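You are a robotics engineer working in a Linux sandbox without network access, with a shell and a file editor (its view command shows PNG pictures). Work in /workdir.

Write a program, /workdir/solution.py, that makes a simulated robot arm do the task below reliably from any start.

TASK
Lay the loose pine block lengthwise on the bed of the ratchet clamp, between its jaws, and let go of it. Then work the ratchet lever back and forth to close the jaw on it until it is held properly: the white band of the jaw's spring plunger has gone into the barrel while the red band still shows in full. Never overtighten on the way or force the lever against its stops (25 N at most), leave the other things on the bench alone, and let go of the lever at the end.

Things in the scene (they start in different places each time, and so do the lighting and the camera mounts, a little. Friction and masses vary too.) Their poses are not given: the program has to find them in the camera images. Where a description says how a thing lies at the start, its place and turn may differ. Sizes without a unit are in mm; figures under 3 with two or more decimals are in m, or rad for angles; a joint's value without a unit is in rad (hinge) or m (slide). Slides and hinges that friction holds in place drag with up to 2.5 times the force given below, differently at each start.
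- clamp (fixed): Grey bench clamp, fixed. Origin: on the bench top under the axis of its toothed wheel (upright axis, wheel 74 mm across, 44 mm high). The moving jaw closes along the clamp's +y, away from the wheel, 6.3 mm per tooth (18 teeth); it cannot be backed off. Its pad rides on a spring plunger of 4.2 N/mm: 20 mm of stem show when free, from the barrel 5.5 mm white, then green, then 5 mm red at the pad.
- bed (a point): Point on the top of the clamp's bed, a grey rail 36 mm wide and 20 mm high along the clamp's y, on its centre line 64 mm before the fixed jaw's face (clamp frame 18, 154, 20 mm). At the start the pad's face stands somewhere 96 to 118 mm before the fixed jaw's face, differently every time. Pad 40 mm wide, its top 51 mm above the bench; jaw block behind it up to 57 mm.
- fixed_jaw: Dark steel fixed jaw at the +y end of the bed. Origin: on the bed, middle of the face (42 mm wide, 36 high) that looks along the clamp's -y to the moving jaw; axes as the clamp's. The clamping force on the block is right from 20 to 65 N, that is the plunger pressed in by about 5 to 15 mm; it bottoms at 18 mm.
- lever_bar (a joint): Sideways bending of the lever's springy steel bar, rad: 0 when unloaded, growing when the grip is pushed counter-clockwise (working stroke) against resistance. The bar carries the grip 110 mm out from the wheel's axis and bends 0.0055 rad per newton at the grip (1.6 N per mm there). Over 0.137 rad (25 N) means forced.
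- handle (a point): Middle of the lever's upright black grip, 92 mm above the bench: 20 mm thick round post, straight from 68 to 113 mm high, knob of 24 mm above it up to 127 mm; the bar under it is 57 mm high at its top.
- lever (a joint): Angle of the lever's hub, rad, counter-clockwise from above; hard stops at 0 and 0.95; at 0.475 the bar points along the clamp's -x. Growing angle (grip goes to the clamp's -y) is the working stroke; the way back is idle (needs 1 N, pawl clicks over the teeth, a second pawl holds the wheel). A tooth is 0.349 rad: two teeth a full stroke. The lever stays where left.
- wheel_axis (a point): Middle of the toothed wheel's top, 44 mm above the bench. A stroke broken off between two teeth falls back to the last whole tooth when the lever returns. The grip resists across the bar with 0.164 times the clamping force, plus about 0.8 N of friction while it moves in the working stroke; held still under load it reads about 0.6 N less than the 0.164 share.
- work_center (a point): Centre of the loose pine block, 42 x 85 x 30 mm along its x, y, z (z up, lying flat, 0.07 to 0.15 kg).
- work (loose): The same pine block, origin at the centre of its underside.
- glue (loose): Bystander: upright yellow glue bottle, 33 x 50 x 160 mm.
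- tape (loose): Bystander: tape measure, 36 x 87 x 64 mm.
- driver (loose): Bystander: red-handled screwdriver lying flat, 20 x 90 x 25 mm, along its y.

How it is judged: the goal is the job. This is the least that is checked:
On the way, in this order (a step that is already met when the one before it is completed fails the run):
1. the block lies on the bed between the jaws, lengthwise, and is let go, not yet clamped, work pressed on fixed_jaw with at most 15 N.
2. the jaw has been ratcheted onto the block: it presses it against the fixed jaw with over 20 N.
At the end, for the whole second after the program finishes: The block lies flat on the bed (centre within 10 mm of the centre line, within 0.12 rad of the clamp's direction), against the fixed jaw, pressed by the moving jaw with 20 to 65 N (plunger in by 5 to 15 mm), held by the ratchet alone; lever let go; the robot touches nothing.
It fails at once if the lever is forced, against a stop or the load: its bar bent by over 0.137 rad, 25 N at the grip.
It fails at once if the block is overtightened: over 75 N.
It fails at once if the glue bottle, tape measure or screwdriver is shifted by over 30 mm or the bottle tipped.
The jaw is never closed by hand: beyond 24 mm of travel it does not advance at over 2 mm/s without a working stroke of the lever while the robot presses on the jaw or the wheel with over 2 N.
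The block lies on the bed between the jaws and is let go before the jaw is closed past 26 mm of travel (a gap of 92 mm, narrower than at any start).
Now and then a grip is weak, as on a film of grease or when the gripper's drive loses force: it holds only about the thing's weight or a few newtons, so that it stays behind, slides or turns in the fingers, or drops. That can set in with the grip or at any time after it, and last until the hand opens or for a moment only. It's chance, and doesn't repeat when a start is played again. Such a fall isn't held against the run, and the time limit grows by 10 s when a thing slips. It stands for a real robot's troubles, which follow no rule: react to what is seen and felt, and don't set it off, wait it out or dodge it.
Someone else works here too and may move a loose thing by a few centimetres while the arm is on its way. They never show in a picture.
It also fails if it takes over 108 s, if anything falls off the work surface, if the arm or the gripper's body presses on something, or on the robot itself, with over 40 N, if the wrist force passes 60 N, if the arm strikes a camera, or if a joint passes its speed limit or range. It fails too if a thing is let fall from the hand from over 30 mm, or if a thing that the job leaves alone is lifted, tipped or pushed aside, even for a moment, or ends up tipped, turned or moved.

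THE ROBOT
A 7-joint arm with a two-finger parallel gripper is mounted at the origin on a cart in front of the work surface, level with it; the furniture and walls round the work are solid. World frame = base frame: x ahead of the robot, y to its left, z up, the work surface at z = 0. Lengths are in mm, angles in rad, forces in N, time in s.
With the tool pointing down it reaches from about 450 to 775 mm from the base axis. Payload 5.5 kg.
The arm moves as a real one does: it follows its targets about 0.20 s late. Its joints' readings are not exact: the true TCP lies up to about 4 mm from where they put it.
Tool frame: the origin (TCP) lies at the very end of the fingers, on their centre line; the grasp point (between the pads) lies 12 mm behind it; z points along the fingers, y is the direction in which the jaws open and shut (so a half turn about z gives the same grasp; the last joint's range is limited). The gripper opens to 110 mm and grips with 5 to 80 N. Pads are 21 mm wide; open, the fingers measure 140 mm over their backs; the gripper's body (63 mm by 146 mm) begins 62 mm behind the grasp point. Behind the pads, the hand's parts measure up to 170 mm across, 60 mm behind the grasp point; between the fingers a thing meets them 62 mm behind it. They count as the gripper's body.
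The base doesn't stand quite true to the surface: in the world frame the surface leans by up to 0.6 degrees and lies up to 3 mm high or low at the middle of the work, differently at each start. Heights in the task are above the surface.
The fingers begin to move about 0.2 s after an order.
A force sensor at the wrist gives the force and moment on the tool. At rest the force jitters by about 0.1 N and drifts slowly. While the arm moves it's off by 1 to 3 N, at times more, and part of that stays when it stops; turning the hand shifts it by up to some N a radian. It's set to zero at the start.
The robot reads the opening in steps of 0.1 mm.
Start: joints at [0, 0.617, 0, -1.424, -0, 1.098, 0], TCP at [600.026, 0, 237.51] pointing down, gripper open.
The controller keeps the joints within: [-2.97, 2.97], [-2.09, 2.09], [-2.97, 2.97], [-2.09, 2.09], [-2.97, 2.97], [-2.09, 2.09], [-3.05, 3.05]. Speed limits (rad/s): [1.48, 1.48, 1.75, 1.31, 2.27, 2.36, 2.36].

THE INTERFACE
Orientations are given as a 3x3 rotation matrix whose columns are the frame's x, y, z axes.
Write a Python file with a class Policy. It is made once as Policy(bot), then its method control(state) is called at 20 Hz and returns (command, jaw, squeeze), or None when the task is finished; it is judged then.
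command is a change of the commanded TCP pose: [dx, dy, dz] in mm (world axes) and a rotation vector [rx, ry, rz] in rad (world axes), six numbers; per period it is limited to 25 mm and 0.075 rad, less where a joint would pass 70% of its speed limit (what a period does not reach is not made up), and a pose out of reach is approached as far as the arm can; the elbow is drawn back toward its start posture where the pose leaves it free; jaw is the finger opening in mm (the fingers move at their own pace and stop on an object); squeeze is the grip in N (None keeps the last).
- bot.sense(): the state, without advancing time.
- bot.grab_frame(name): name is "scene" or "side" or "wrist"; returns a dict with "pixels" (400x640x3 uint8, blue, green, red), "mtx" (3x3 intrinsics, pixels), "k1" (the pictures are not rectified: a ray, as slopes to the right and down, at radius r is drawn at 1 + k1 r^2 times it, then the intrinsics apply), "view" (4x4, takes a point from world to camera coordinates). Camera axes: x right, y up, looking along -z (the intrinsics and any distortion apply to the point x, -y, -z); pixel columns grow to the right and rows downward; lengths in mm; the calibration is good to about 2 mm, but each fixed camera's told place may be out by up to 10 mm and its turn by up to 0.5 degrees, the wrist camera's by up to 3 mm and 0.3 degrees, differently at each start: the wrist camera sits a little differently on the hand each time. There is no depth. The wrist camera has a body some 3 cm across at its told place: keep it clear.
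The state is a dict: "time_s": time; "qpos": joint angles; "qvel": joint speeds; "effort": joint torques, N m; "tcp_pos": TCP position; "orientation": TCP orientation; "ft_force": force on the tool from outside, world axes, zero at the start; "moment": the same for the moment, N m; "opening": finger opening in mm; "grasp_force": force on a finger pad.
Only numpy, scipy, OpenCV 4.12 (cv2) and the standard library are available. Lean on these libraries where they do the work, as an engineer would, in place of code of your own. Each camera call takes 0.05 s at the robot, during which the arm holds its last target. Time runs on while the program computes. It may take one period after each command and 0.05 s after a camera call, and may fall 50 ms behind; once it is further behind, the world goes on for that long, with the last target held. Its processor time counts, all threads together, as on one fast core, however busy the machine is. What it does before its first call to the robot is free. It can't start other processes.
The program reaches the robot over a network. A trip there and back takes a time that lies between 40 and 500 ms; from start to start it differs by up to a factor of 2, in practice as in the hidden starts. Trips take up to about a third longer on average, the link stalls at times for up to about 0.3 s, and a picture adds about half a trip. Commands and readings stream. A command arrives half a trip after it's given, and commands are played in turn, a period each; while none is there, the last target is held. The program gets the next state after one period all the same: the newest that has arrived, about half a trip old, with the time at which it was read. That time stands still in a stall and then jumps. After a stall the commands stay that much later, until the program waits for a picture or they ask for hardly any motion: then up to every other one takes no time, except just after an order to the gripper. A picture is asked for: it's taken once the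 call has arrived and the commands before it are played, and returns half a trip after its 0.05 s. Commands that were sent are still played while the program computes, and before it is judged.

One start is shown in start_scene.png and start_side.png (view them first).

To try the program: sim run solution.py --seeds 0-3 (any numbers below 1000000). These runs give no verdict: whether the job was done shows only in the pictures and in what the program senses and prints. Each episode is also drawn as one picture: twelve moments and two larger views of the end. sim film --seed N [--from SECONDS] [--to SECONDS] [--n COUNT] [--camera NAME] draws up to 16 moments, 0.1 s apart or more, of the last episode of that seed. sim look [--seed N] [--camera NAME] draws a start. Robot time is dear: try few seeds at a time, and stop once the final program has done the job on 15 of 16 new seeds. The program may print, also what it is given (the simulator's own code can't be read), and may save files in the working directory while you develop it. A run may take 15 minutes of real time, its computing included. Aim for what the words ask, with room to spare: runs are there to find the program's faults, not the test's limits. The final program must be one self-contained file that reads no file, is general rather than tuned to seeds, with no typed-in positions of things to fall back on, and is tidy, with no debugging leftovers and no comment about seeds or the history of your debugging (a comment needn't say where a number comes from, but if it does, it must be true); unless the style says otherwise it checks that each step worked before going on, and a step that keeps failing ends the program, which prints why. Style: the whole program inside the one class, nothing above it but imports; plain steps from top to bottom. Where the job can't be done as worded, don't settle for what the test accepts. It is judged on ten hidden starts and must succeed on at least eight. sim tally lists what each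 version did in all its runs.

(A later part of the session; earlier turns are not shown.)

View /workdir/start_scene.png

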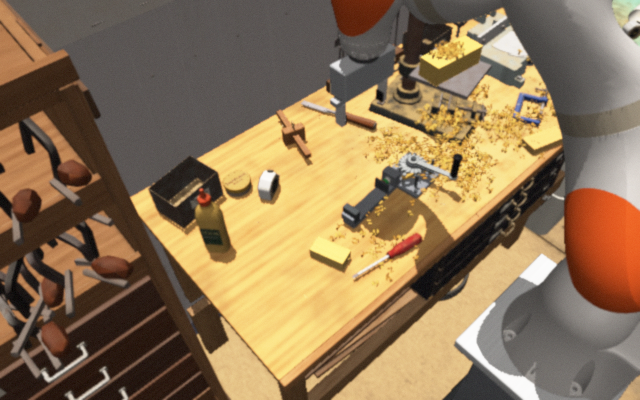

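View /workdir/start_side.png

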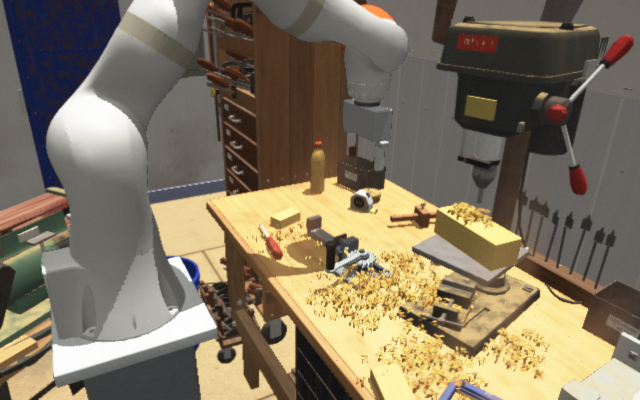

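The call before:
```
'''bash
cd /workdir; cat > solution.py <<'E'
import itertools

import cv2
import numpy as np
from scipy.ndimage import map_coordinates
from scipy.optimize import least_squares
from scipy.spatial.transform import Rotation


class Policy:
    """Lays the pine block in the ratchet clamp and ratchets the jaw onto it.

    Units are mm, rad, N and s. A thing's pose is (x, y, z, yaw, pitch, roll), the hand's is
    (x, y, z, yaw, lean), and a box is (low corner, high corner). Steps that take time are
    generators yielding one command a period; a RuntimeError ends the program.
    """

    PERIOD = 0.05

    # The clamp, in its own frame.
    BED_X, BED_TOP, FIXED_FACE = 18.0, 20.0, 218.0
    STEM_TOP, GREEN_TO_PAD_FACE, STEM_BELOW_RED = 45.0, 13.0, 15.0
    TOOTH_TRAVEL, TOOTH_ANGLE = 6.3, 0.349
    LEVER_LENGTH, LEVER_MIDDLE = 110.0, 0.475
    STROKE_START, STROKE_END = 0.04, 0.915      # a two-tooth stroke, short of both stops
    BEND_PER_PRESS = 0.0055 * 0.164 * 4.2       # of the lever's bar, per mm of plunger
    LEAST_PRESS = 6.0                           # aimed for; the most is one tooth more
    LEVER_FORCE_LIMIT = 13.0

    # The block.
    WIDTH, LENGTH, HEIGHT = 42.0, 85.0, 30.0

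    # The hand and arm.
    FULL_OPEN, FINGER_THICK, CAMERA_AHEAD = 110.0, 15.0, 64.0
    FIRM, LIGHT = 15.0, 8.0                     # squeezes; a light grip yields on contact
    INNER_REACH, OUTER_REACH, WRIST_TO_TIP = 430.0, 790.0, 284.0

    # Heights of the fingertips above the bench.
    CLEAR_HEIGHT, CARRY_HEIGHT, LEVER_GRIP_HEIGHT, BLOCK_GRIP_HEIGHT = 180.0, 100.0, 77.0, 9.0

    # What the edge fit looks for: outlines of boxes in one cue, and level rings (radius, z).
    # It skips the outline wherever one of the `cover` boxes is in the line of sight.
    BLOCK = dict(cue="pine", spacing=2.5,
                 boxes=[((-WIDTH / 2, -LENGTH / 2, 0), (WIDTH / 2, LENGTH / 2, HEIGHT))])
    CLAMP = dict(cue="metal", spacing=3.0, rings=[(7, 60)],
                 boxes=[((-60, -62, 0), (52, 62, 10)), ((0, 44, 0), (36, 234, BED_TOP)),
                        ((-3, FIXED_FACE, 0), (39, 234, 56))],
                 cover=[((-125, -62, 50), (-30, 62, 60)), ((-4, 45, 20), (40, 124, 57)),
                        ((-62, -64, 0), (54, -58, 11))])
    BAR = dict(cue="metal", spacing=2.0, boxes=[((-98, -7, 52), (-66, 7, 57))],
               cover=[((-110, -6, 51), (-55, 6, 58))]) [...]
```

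```text
4 0.71 [539.86   68.059   0.162  -0.113] reg [7. 2.] 0.74 ['merit 1.17 [459.48, 256.44, 0.16, 2.81, 0.0, 0.0]'] [[748.0, 339.0]] 0.41
5 0.56 [575.632 -79.038  -4.374  -0.056] reg [9. 0.] 0.67 ['merit 1.06 [492.57, 202.23, -4.37, 2.37, 0.0, 0.0]'] [[707.0, 371.0]] 0.34
6 0.8 [556.233  40.806  -1.523  -0.026] reg [6. 2.] 0.91 ['merit 1.19 [519.92, 363.98, -1.52, 1.83, 0.0, 0.0]'] [[719.0, 351.0]] 0.34
7 0.79 [614.422  60.112  -0.835  -0.073] reg [11.  7.] 0.6 ['merit 1.13 [472.21, 361.32, -0.83, 1.93, 0.0, 0.0]'] [[744.0, 329.0]] 0.34
8 0.8 [626.448 -34.438  -5.784   0.089] reg [7. 1.] 0.64 ['merit 1.06 [558.92, 311.81, -5.78, 0.5, 0.0, 0.0]'] [[724.0, 313.0], [322.0, 188.0]] 0.35
9 0.88 [620.764 -64.107  -1.343   0.091] reg [3. 3.] 0.84 ['merit 1.15 [612.16, 267.94, -1.34, 2.64, 0.0, 0.0]'] [[961.0, 544.0], [676.0, 380.0]] 0.33
10 0.67 [ 541.106 -152.399   -6.571   -0.098] reg [12.  0.] 0.88 ['merit 1.02 [434.49, 390.2, -6.57, 1.19, 0.0, 0.0]'] [[705.0, 364.0], [339.0, 157.0]] 0.33
11 0.7 [ 540.951 -121.812    0.396   -0.136] reg [4. 5.] 0.9 ['merit 1.12 [543.52, 276.1, 0.4, 2.29, 0.0, 0.0]'] [[746.0, 314.0]] 0.32
12 0.76 [630.379 -63.652  -1.497  -0.092] reg [1. 4.] 0.91 ['merit 1.11 [405.83, 381.16, -1.5, 0.75, 0.0, 0.0]'] [[724.0, 378.0]] 0.32
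13 0.82 [ 607.082 -109.933    0.769   -0.065] reg [1. 6.] 0.93 ['merit 1.13 [561.58, 274.74, 0.77, 0.59, 0.0, 0.0]'] [[762.0, 340.0]] 0.31
14 0.83 [670.529   5.681   0.135   0.112] reg [3. 2.] 0.92 ['merit 1.10 [470.04, 397.93, 0.14, 1.4, 0.0, 0.0]'] [[708.0, 324.0], [317.0, 197.0]] 0.32
15 0.78 [ 626.293 -107.261   -3.214   -0.133] reg [6. 1.] 0.76 ['merit 1.02 [438.79, 376.14, -3.21, 1.59, 0.0, 0.0]'] [[724.0, 346.0]] 0.33
16 0.81 [608.239 -75.509   2.251  -0.039] reg [4. 8.] 0.76 ['merit 1.05 [404.93, 349.54, 2.25, 1.68, 0.0, 0.0]'] [[719.0, 375.0]] 0.32
17 0.78 [ 609.02  -136.845   -2.722   -0.036] reg [5. 6.] 0.86 ['merit 1.02 [548.42, 283.72, -2.72, -0.05, 0.0, 0.0]'] [[651.0, -49.0], [761.0, 322.0]] 0.32
18 0.72 [606.029 -14.573  -1.834   0.017] reg [6. 4.] 0.74 ['merit 1.08 [440.4, 300.49, -1.83, 0.02, 0.0, 0.0]'] [[704.0, 316.0], [326.0, 120.0]] 0.32
19 0.8 [615.604  -6.119   0.637  -0.131] reg [1. 7.] 0.83 ['merit 1.17 [507.52, 359.29, 0.64, 0.74, 0.0, 0.0]'] [[687.0, 335.0]] 0.32
20 0.76 [534.526 -99.042   1.628   0.01 ] reg [10.  4.] 0.86 ['merit 1.05 [581.82, 196.46, 1.63, 1.23, 0.0, 0.0]'] [[750.0, 318.0]] 0.33
21 0.84 [602.727 -54.999  -3.911  -0.115] reg [8. 3.] 0.69 ['merit 1.06 [485.65, 296.71, -3.91, 1.19, 0.0, 0.0]'] [[718.0, 369.0]] 0.37
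22 0.59 [ 548.98  -162.91    -5.087    0.055] reg [7. 3.] 0.73 ['merit 1.15 [560.9, 384.39, -5.09, 0.95, 0.0, 0.0]'] [[952.0, 542.0], [722.0, 310.0], [345.0, 152.0]] 0.35
23 0.7 [584.359 -87.868   0.764  -0.108] reg [5. 6.] 0.77 ['merit 1.16 [535.78, 421.26, 0.76, 1.9, 0.0, 0.0]'] [[758.0, 316.0], [314.0, 204.0]] 0.32
24 0.76 [ 622.841 -119.977    0.723    0.01 ] reg [5. 2.] 0.87 ['merit 1.09 [454.04, 432.36, 0.72, 1.67, 0.0, 0.0]'] [[739.0, 393.0]] 0.35
25 0.81 [612.832 -44.691  -2.405  -0.03 ] reg [9. 1.] 0.85 ['merit 1.15 [397.19, 287.42, -2.41, 1.52, 0.0, 0.0]'] [[673.0, 302.0]] 0.32
26 0.76 [666.356 -12.219  -6.544   0.065] reg [12.  0.] 0.76 ['merit 1.16 [463.61, 327.17, -6.54, 2.12, 0.0, 0.0]'] [[754.0, 327.0]] 0.32
27 0.74 [ 577.705 -106.346   -2.224   -0.042] reg [4. 2.] 0.83 ['merit 1.08 [642.91, 238.02, -2.22, 2.15, 0.0, 0.0]'] [[693.0, 338.0]] 0.32
28 0.8 [555.17  -84.847  -0.505  -0.133] reg [5. 5.] 0.74 ['merit 1.15 [540.15, 426.56, -0.51, 1.14, 0.0, 0.0]'] [[697.0, 376.0]] 0.33
29 0.76 [ 585.683 -112.864   -4.09    -0.062] reg [4. 4.] 0.79 ['merit 1.16 [462.92, 290.57, -4.09, 2.49, 0.0, 0.0]'] [[737.0, 392.0]] 0.32
30 0.66 [556.953 -93.096  -4.475   0.033] reg [7. 3.] 0.8 ['merit 1.07 [475.65, 285.86, -4.48, 1.92, 0.0, 0.0]'] [[722.0, 327.0]] 0.32
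31 0.83 [582.692 -50.833  -3.201  -0.003] reg [10.  4.] 0.72 ['merit 1.01 [556.92, 339.57, -3.2, 1.84, 0.0, 0.0]'] [[726.0, 373.0], [303.0, 156.0]] 0.3
32 0.82 [566.558  87.577  -2.617  -0.047] reg [9. 6.] 0.59 ['merit 1.16 [463.99, 338.27, -2.62, 0.78, 0.0, 0.0]'] [[737.0, 387.0]] 0.31
33 0.63 [623.005  53.17   -6.562  -0.071] reg [10. -2.] 0.9 ['merit 1.12 [581.48, 396.11, -6.56, 1.73, 0.0, 0.0]'] [[730.0, 363.0]] 0.31
34 0.72 [586.461 -79.945  -7.909   0.054] reg [9. 3.] 0.77 ['merit 1.16 [507.41, 239.94, -7.91, 1.21, 0.0, 0.0]'] [[711.0, 358.0], [317.0, 169.0]] 0.31
35 0.69 [ 531.92  -134.713    1.045    0.139] reg [6. 3.] 0.64 ['merit 1.13 [497.65, 207.5, 1.04, 1.9, 0.0, 0.0]'] [[723.0, 351.0]] 0.32
36 0.79 [664.116 -36.342  -1.837  -0.022] reg [6. 4.] 0.74 ['merit 1.22 [411.85, 330.97, -1.84, 2.4, 0.0, 0.0]'] [[722.0, 338.0]] 0.32
37 0.7 [658.138 -49.111  -5.069   0.067] reg [9. 3.] 0.8 ['merit 0.99 [555.86, 237.24, -5.07, 1.52, 0.0, 0.0]'] [[739.0, 349.0]] 0.32
38 0.55 [ 511.959 -144.541  -20.964    0.046] reg [ 22. -19.] 0.68 ['merit 1.19 [485.0, 255.11, -20.96, 1.69, 0.0, 0.0]'] [[758.0, 340.0]] 0.36
39 0.74 [541.637 -97.073  -2.209  -0.047] reg [7. 7.] 0.66 ['merit 0.99 [417.46, 326.9, -2.21, 0.41, 0.0, 0.0]'] [[718.0, 378.0], [316.0, 220.0]] 0.32
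40 0.69 [547.449 -79.7    -0.782  -0.119] reg [6. 4.] 0.66 ['merit 1.17 [485.75, 369.27, -0.78, 1.72, 0.0, 0.0]'] [[734.0, 352.0]] 0.31
41 0.82 [613.558 -46.38   -2.562   0.105] reg [7. 5.] 0.81 ['merit 1.14 [448.81, 410.13, -2.56, 1.23, 0.0, 0.0]'] [[694.0, 386.0]] 0.32
42 0.83 [669.823   5.042   2.44    0.067] reg [1. 4.] 0.86 ['merit 1.16 [409.7, 336.69, 2.44, 0.16, 0.0, 0.0]'] [[681.0, 383.0]] 0.32
43 0.75 [ 585.031 -131.254   -0.753    0.105] reg [4. 4.] 0.73 ['merit 1.10 [409.97, 269.7, -0.75, 1.63, 0.0, 0.0]'] [[721.0, 310.0], [316.0, 201.0]] 0.31
44 0.85 [ 525.897 -104.301   -3.597    0.083] reg [10.  1.] 0.84 ['merit 1.16 [513.41, 388.21, -3.6, 1.7, 0.0, 0.0]'] [[738.0, 327.0]] 0.31
45 0.79 [629.268  13.195  -1.356   0.098] reg [9. 5.] 0.76 ['merit 1.04 [409.05, 419.71, -1.36, 1.38, 0.0, 0.0]'] [[703.0, 317.0]] 0.33
46 0.81 [596.395 -25.71   -1.418   0.046] reg [2. 3.] 0.76 ['merit 1.00 [427.1, 355.15, -1.42, 1.45, 0.0, 0.0]'] [[711.0, 335.0], [310.0, 154.0]] 0.31
47 0.61 [536.343 -31.347  -6.84   -0.112] reg [12.  4.] 0.73 ['merit 1.17 [589.01, 362.57, -6.84, 0.77, 0.0, 0.0]'] [[726.0, 342.0]] 0.32
48 0.71 [662.216 -46.233  -5.968   0.064] reg [ 7. -3.] 0.5 ['merit 1.19 [611.61, 262.28, -5.97, 2.73, 0.0, 0.0]'] [[715.0, 307.0], [337.0, 151.0]] 0.31
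49 0.82 [572.922  63.995   1.153   0.049] reg [7. 2.] 0.54 ['merit 1.12 [442.58, 190.11, 1.15, 0.88, 0.0, 0.0]'] [[707.0, 320.0]] 0.32
50 0.77 [609.228  45.272  -4.372   0.145] reg [9. 1.] 0.84 ['merit 1.15 [462.74, 410.05, -4.37, 0.96, 0.0, 0.0]'] [[714.0, 331.0]] 0.34
51 0.73 [612.131 -21.413  -3.138  -0.079] reg [ 7. -1.] 0.65 ['merit 1.18 [483.14, 326.51, -3.14, 2.49, 0.0, 0.0]'] [[724.0, 337.0], [342.0, 173.0]] 0.33
52 0.78 [537.008 -75.295  -3.422  -0.143] reg [8. 2.] 0.84 ['merit 1.07 [518.43, 316.43, -3.42, 2.45, 0.0, 0.0]'] [[714.0, 383.0]] 0.32
53 0.79 [546.973 102.471  -0.446   0.137] reg [4. 5.] 0.85 ['merit 1.06 [412.04, 253.41, -0.45, 2.71, 0.0, 0.0]'] [[719.0, 390.0]] 0.33
54 0.7 [548.312  -4.345  -5.021   0.035] reg [4. 3.] 0.7 ['merit 1.18 [396.2, 217.15, -5.02, 2.76, 0.0, 0.0]'] [[727.0, 338.0]] 0.32
55 0.83 [582.938 -42.569  -3.731  -0.071] reg [9. 1.] 0.62 ['merit 1.13 [442.41, 417.53, -3.73, 2.78, 0.0, 0.0]'] [[689.0, 357.0], [317.0, 142.0], [343.0, 184.0]] 0.31
56 0.85 [563.468 -75.444  -2.327   0.072] reg [10.  1.] 0.9 ['merit 1.09 [577.61, 386.91, -2.33, 2.35, 0.0, 0.0]'] [[749.0, 324.0]] 0.32
57 0.82 [623.079 -11.655  -3.315  -0.046] reg [6. 1.] 0.79 ['merit 1.17 [537.42, 201.35, -3.32, 1.78, 0.0, 0.0]'] [[755.0, 347.0]] 0.32
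58 0.69 [562.685  33.386  -4.929  -0.076] reg [7. 2.] 0.84 ['merit 1.08 [495.43, 270.53, -4.93, 0.42, 0.0, 0.0]'] [[734.0, 367.0]] 0.33
59 0.77 [632.692  59.46   -2.486  -0.033] reg [12.  1.] 0.71 ['merit 1.15 [566.91, 416.8, -2.49, 2.4, 0.0, 0.0]'] [[716.0, 392.0]] 0.33
60 0.78 [561.446  13.759  -4.183   0.153] reg [5. 2.] 0.87 ['merit 1.20 [519.14, 353.03, -4.18, 1.1, 0.0, 0.0]'] [[737.0, 341.0], [336.0, 167.0]] 0.33
61 0.74 [505.756 -85.552  -6.951   0.068] reg [11. -2.] 0.75 ['merit 1.16 [389.18, 423.94, -6.95, 0.39, 0.0, 0.0]'] [[727.0, 335.0]] 0.33
62 0.77 [648.986 -21.02   -2.507  -0.061] reg [6. 4.] 0.73 ['merit 1.22 [582.89, 344.69, -2.51, 1.31, 0.0, 0.0]'] [[719.0, 356.0]] 0.33
63 0.83 [610.487  31.554  -2.117   0.009] reg [3. 5.] 0.92 ['merit 1.06 [529.32, 389.57, -2.12, 2.82, 0.0, 0.0]'] [[726.0, 393.0]] 0.33
64 0.7 [614.467 -39.404  -3.943  -0.045] reg [ 8. -0.] 0.77 ['merit 1.14 [463.25, 398.65, -3.94, 0.64, 0.0, 0.0]'] [[735.0, 353.0]] 0.35
65 0.67 [ 581.421 -131.461   -7.359   -0.078] reg [9. 3.] 0.9 ['merit 0.92 [622.69, 252.86, -7.36, 2.18, 0.0, 0.0]'] [[743.0, 321.0]] 0.32
66 0.78 [595.201  38.368  -1.206   0.047] reg [7. 3.] 0.62 ['merit 1.13 [475.46, 418.95, -1.21, 2.92, 0.0, 0.0]'] [[686.0, 397.0]] 0.32
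67 0.73 [539.486 -30.037  -3.728  -0.053] reg [11.  1.] 0.81 ['merit 1.11 [510.47, 286.31, -3.73, 2.01, 0.0, 0.0]'] [[726.0, 333.0]] 0.32
68 0.83 [588.482  83.319  -2.641   0.047] reg [5. 1.] 0.88 ['merit 1.13 [449.38, 261.39, -2.64, 0.88, 0.0, 0.0]'] [[720.0, 330.0]] 0.32
69 0.77 [591.703 -39.549  -1.849   0.075] reg [3. 4.] 0.86 ['merit 1.15 [575.37, 362.06, -1.85, 1.49, 0.0, 0.0]'] [[719.0, 321.0], [345.0, 173.0]] 0.33
70 0.76 [588.863 -65.786  -5.734   0.144] reg [ 7. -1.] 0.91 ['merit 1.06 [533.41, 371.59, -5.73, 1.42, 0.0, 0.0]'] [[729.0, 344.0]] 0.31
71 0.73 [593.843 -30.508  -7.094   0.048] reg [ 9. -0.] 0.95 ['merit 1.13 [567.55, 297.15, -7.09, 2.36, 0.0, 0.0]'] [[748.0, 300.0]] 0.32
72 0.79 [549.96  -99.758  -2.003  -0.108] reg [8. 3.] 0.88 ['merit 1.06 [487.59, 240.19, -2.0, 2.07, 0.0, 0.0]'] [[685.0, 329.0]] 0.33
73 0.78 [627.912 -11.273  -0.056   0.149] reg [4. 6.] 0.93 ['merit 1.12 [440.07, 397.19, -0.06, 1.79, 0.0, 0.0]'] [[727.0, 327.0]] 0.32
74 0.82 [627.365  50.382  -5.778   0.057] reg [7. 1.] 0.9 ['merit 1.07 [525.02, 290.95, -5.78, 1.04, 0.0, 0.0]'] [[731.0, 365.0]] 0.33
75 0.62 [ 484.75  -151.794    3.938    0.038] reg [ 1. 11.] 0.75 ['merit 1.14 [477.6, 252.11, 3.94, 2.55, 0.0, 0.0]'] [[758.0, 316.0]] 0.3
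76 0.83 [637.839 -44.426  -1.47    0.072] reg [5. 9.] 0.94 ['merit 1.07 [555.8, 325.79, -1.47, 1.39, 0.0, 0.0]'] [[707.0, 339.0]] 0.33
77 0.78 [575.733   9.125  -5.145  -0.045] reg [7. 1.] 0.73 ['merit 1.07 [351.41, 311.42, -5.15, 0.18, 0.0, 0.0]'] [[698.0, 373.0]] 0.32
78 0.82 [580.889  71.364  -2.023   0.113] reg [5. 5.] 0.72 ['merit 1.14 [471.93, 416.56, -2.02, 1.42, 0.0, 0.0]'] [[741.0, 378.0]] 0.32
79 0.67 [ 615.    -145.567    1.439   -0.137] reg [2. 2.] 0.79 ['merit 1.15 [470.93, 400.52, 1.44, 2.49, 0.0, 0.0]'] [[715.0, 395.0]] 0.33
80 0.69 [587.173 -97.983  -5.8     0.039] reg [10.  4.] 0.79 ['merit 1.12 [516.16, 230.64, -5.8, 2.23, 0.0, 0.0]'] [[727.0, 316.0]] 0.32
81 0.74 [ 519.93  -127.807   -0.261    0.03 ] reg [5. 8.] 0.64 ['merit 1.09 [578.52, 261.65, -0.26, 0.96, 0.0, 0.0]'] [[695.0, 295.0]] 0.33
82 0.86 [617.473 -85.572   0.649   0.15 ] reg [5. 6.] 0.77 ['merit 1.13 [463.06, 390.96, 0.65, 0.77, 0.0, 0.0]'] [[757.0, 346.0]] 0.33
83 0.83 [630.011 -18.426  -1.727  -0.052] reg [8. 3.] 0.65 ['merit 1.19 [482.97, 251.0, -1.73, -0.11, 0.0, 0.0]'] [[754.0, 317.0]] 0.33
84 0.78 [648.699  -5.046  -3.398   0.122] reg [7. 3.] 0.7 ['merit 1.10 [556.13, 326.55, -3.4, 2.06, 0.0, 0.0]'] [[718.0, 374.0], [317.0, 216.0]] 0.34
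85 0.67 [545.762 -39.405  -4.38   -0.001] reg [7. 4.] 0.87 ['merit 1.09 [614.17, 308.33, -4.38, 1.74, 0.0, 0.0]'] [[740.0, 322.0], [327.0, 140.0]] 0.33
86 0.62 [ 528.206 -143.776  -21.23    -0.029] reg [ 20. -15.] 0.84 ['merit 1.06 [389.04, 425.88, -21.23, 2.03, 0.0, 0.0]'] [[723.0, 363.0]] 0.32
87 0.82 [ 609.936 -125.381   -3.817    0.002] reg [4. 7.] 0.92 ['merit 1.11 [421.6, 370.46, -3.82, 2.29, 0.0, 0.0]'] [[711.0, 354.0]] 0.35
88 0.85 [676.894 -56.834  -0.377   0.06 ] reg [4. 5.] 0.92 ['merit 1.12 [525.76, 209.31, -0.38, 2.72, 0.0, 0.0]'] [[713.0, 343.0]] 0.33
89 0.76 [ 555.248 -105.189   -5.112   -0.138] reg [10.  4.] 0.94 ['merit 1.21 [488.74, 390.17, -5.11, 0.42, 0.0, 0.0]'] [[706.0, 363.0]] 0.31
90 0.76 [ 550.11  -131.032   -2.788   -0.018] reg [7. 2.] 0.9 ['merit 1.08 [399.88, 222.7, -2.79, 0.16, 0.0, 0.0]'] [[700.0, 285.0], [319.0, 181.0]] 0.34
91 0.66 [569.822 126.02   -4.446  -0.053] reg [11. -0.] 0.62 ['merit 1.20 [498.0, 268.59, -4.45, 0.7, 0.0, 0.0]'] [[719.0, 361.0]] 0.34
92 0.58 [ 523.543 -129.015    3.204   -0.043] reg [7. 9.] 0.62 ['merit 1.01 [463.82, 393.16, 3.2, 2.91, 0.0, 0.0]'] [[732.0, 336.0], [326.0, 147.0]] 0.32
93 0.8 [625.397 -59.565   1.605  -0.019] reg [3. 3.] 0.71 ['merit 1.18 [427.69, 343.35, 1.6, 1.9, 0.0, 0.0]'] [[730.0, 344.0], [920.0, 544.0]] 0.32
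94 0.82 [545.073  -1.284  -3.869  -0.131] reg [12. -0.] 0.8 ['merit 1.22 [393.51, 410.22, -3.87, 2.64, 0.0, 0.0]'] [[695.0, 345.0]] 0.32
95 0.8 [595.735  47.802  -2.078  -0.028] reg [11. -0.] 0.82 ['merit 1.19 [490.58, 278.26, -2.08, 2.15, 0.0, 0.0]'] [[767.0, 333.0]] 0.33
96 0.84 [623.098 -39.699  -0.986   0.002] reg [4. 2.] 0.96 ['merit 1.14 [520.84, 247.45, -0.99, 0.74, 0.0, 0.0]'] [[750.0, 361.0]] 0.31
97 0.81 [596.818  -6.868  -0.301   0.151] reg [3. 2.] 0.96 ['merit 1.07 [451.51, 404.75, -0.3, 2.61, 0.0, 0.0]'] [[688.0, 367.0]] 0.34
98 0.83 [607.895  -3.929  -2.273  -0.054] reg [5. 2.] 0.66 ['merit 1.17 [406.6, 416.81, -2.27, 2.99, 0.0, 0.0]'] [[699.0, 381.0], [308.0, 157.0], [323.0, 193.0]] 0.34
99 0.67 [641.97   82.296  -2.166   0.146] reg [7. 2.] 0.74 ['merit 1.16 [444.56, 242.09, -2.17, 0.68, 0.0, 0.0]'] [[749.0, 376.0]] 0.33
```

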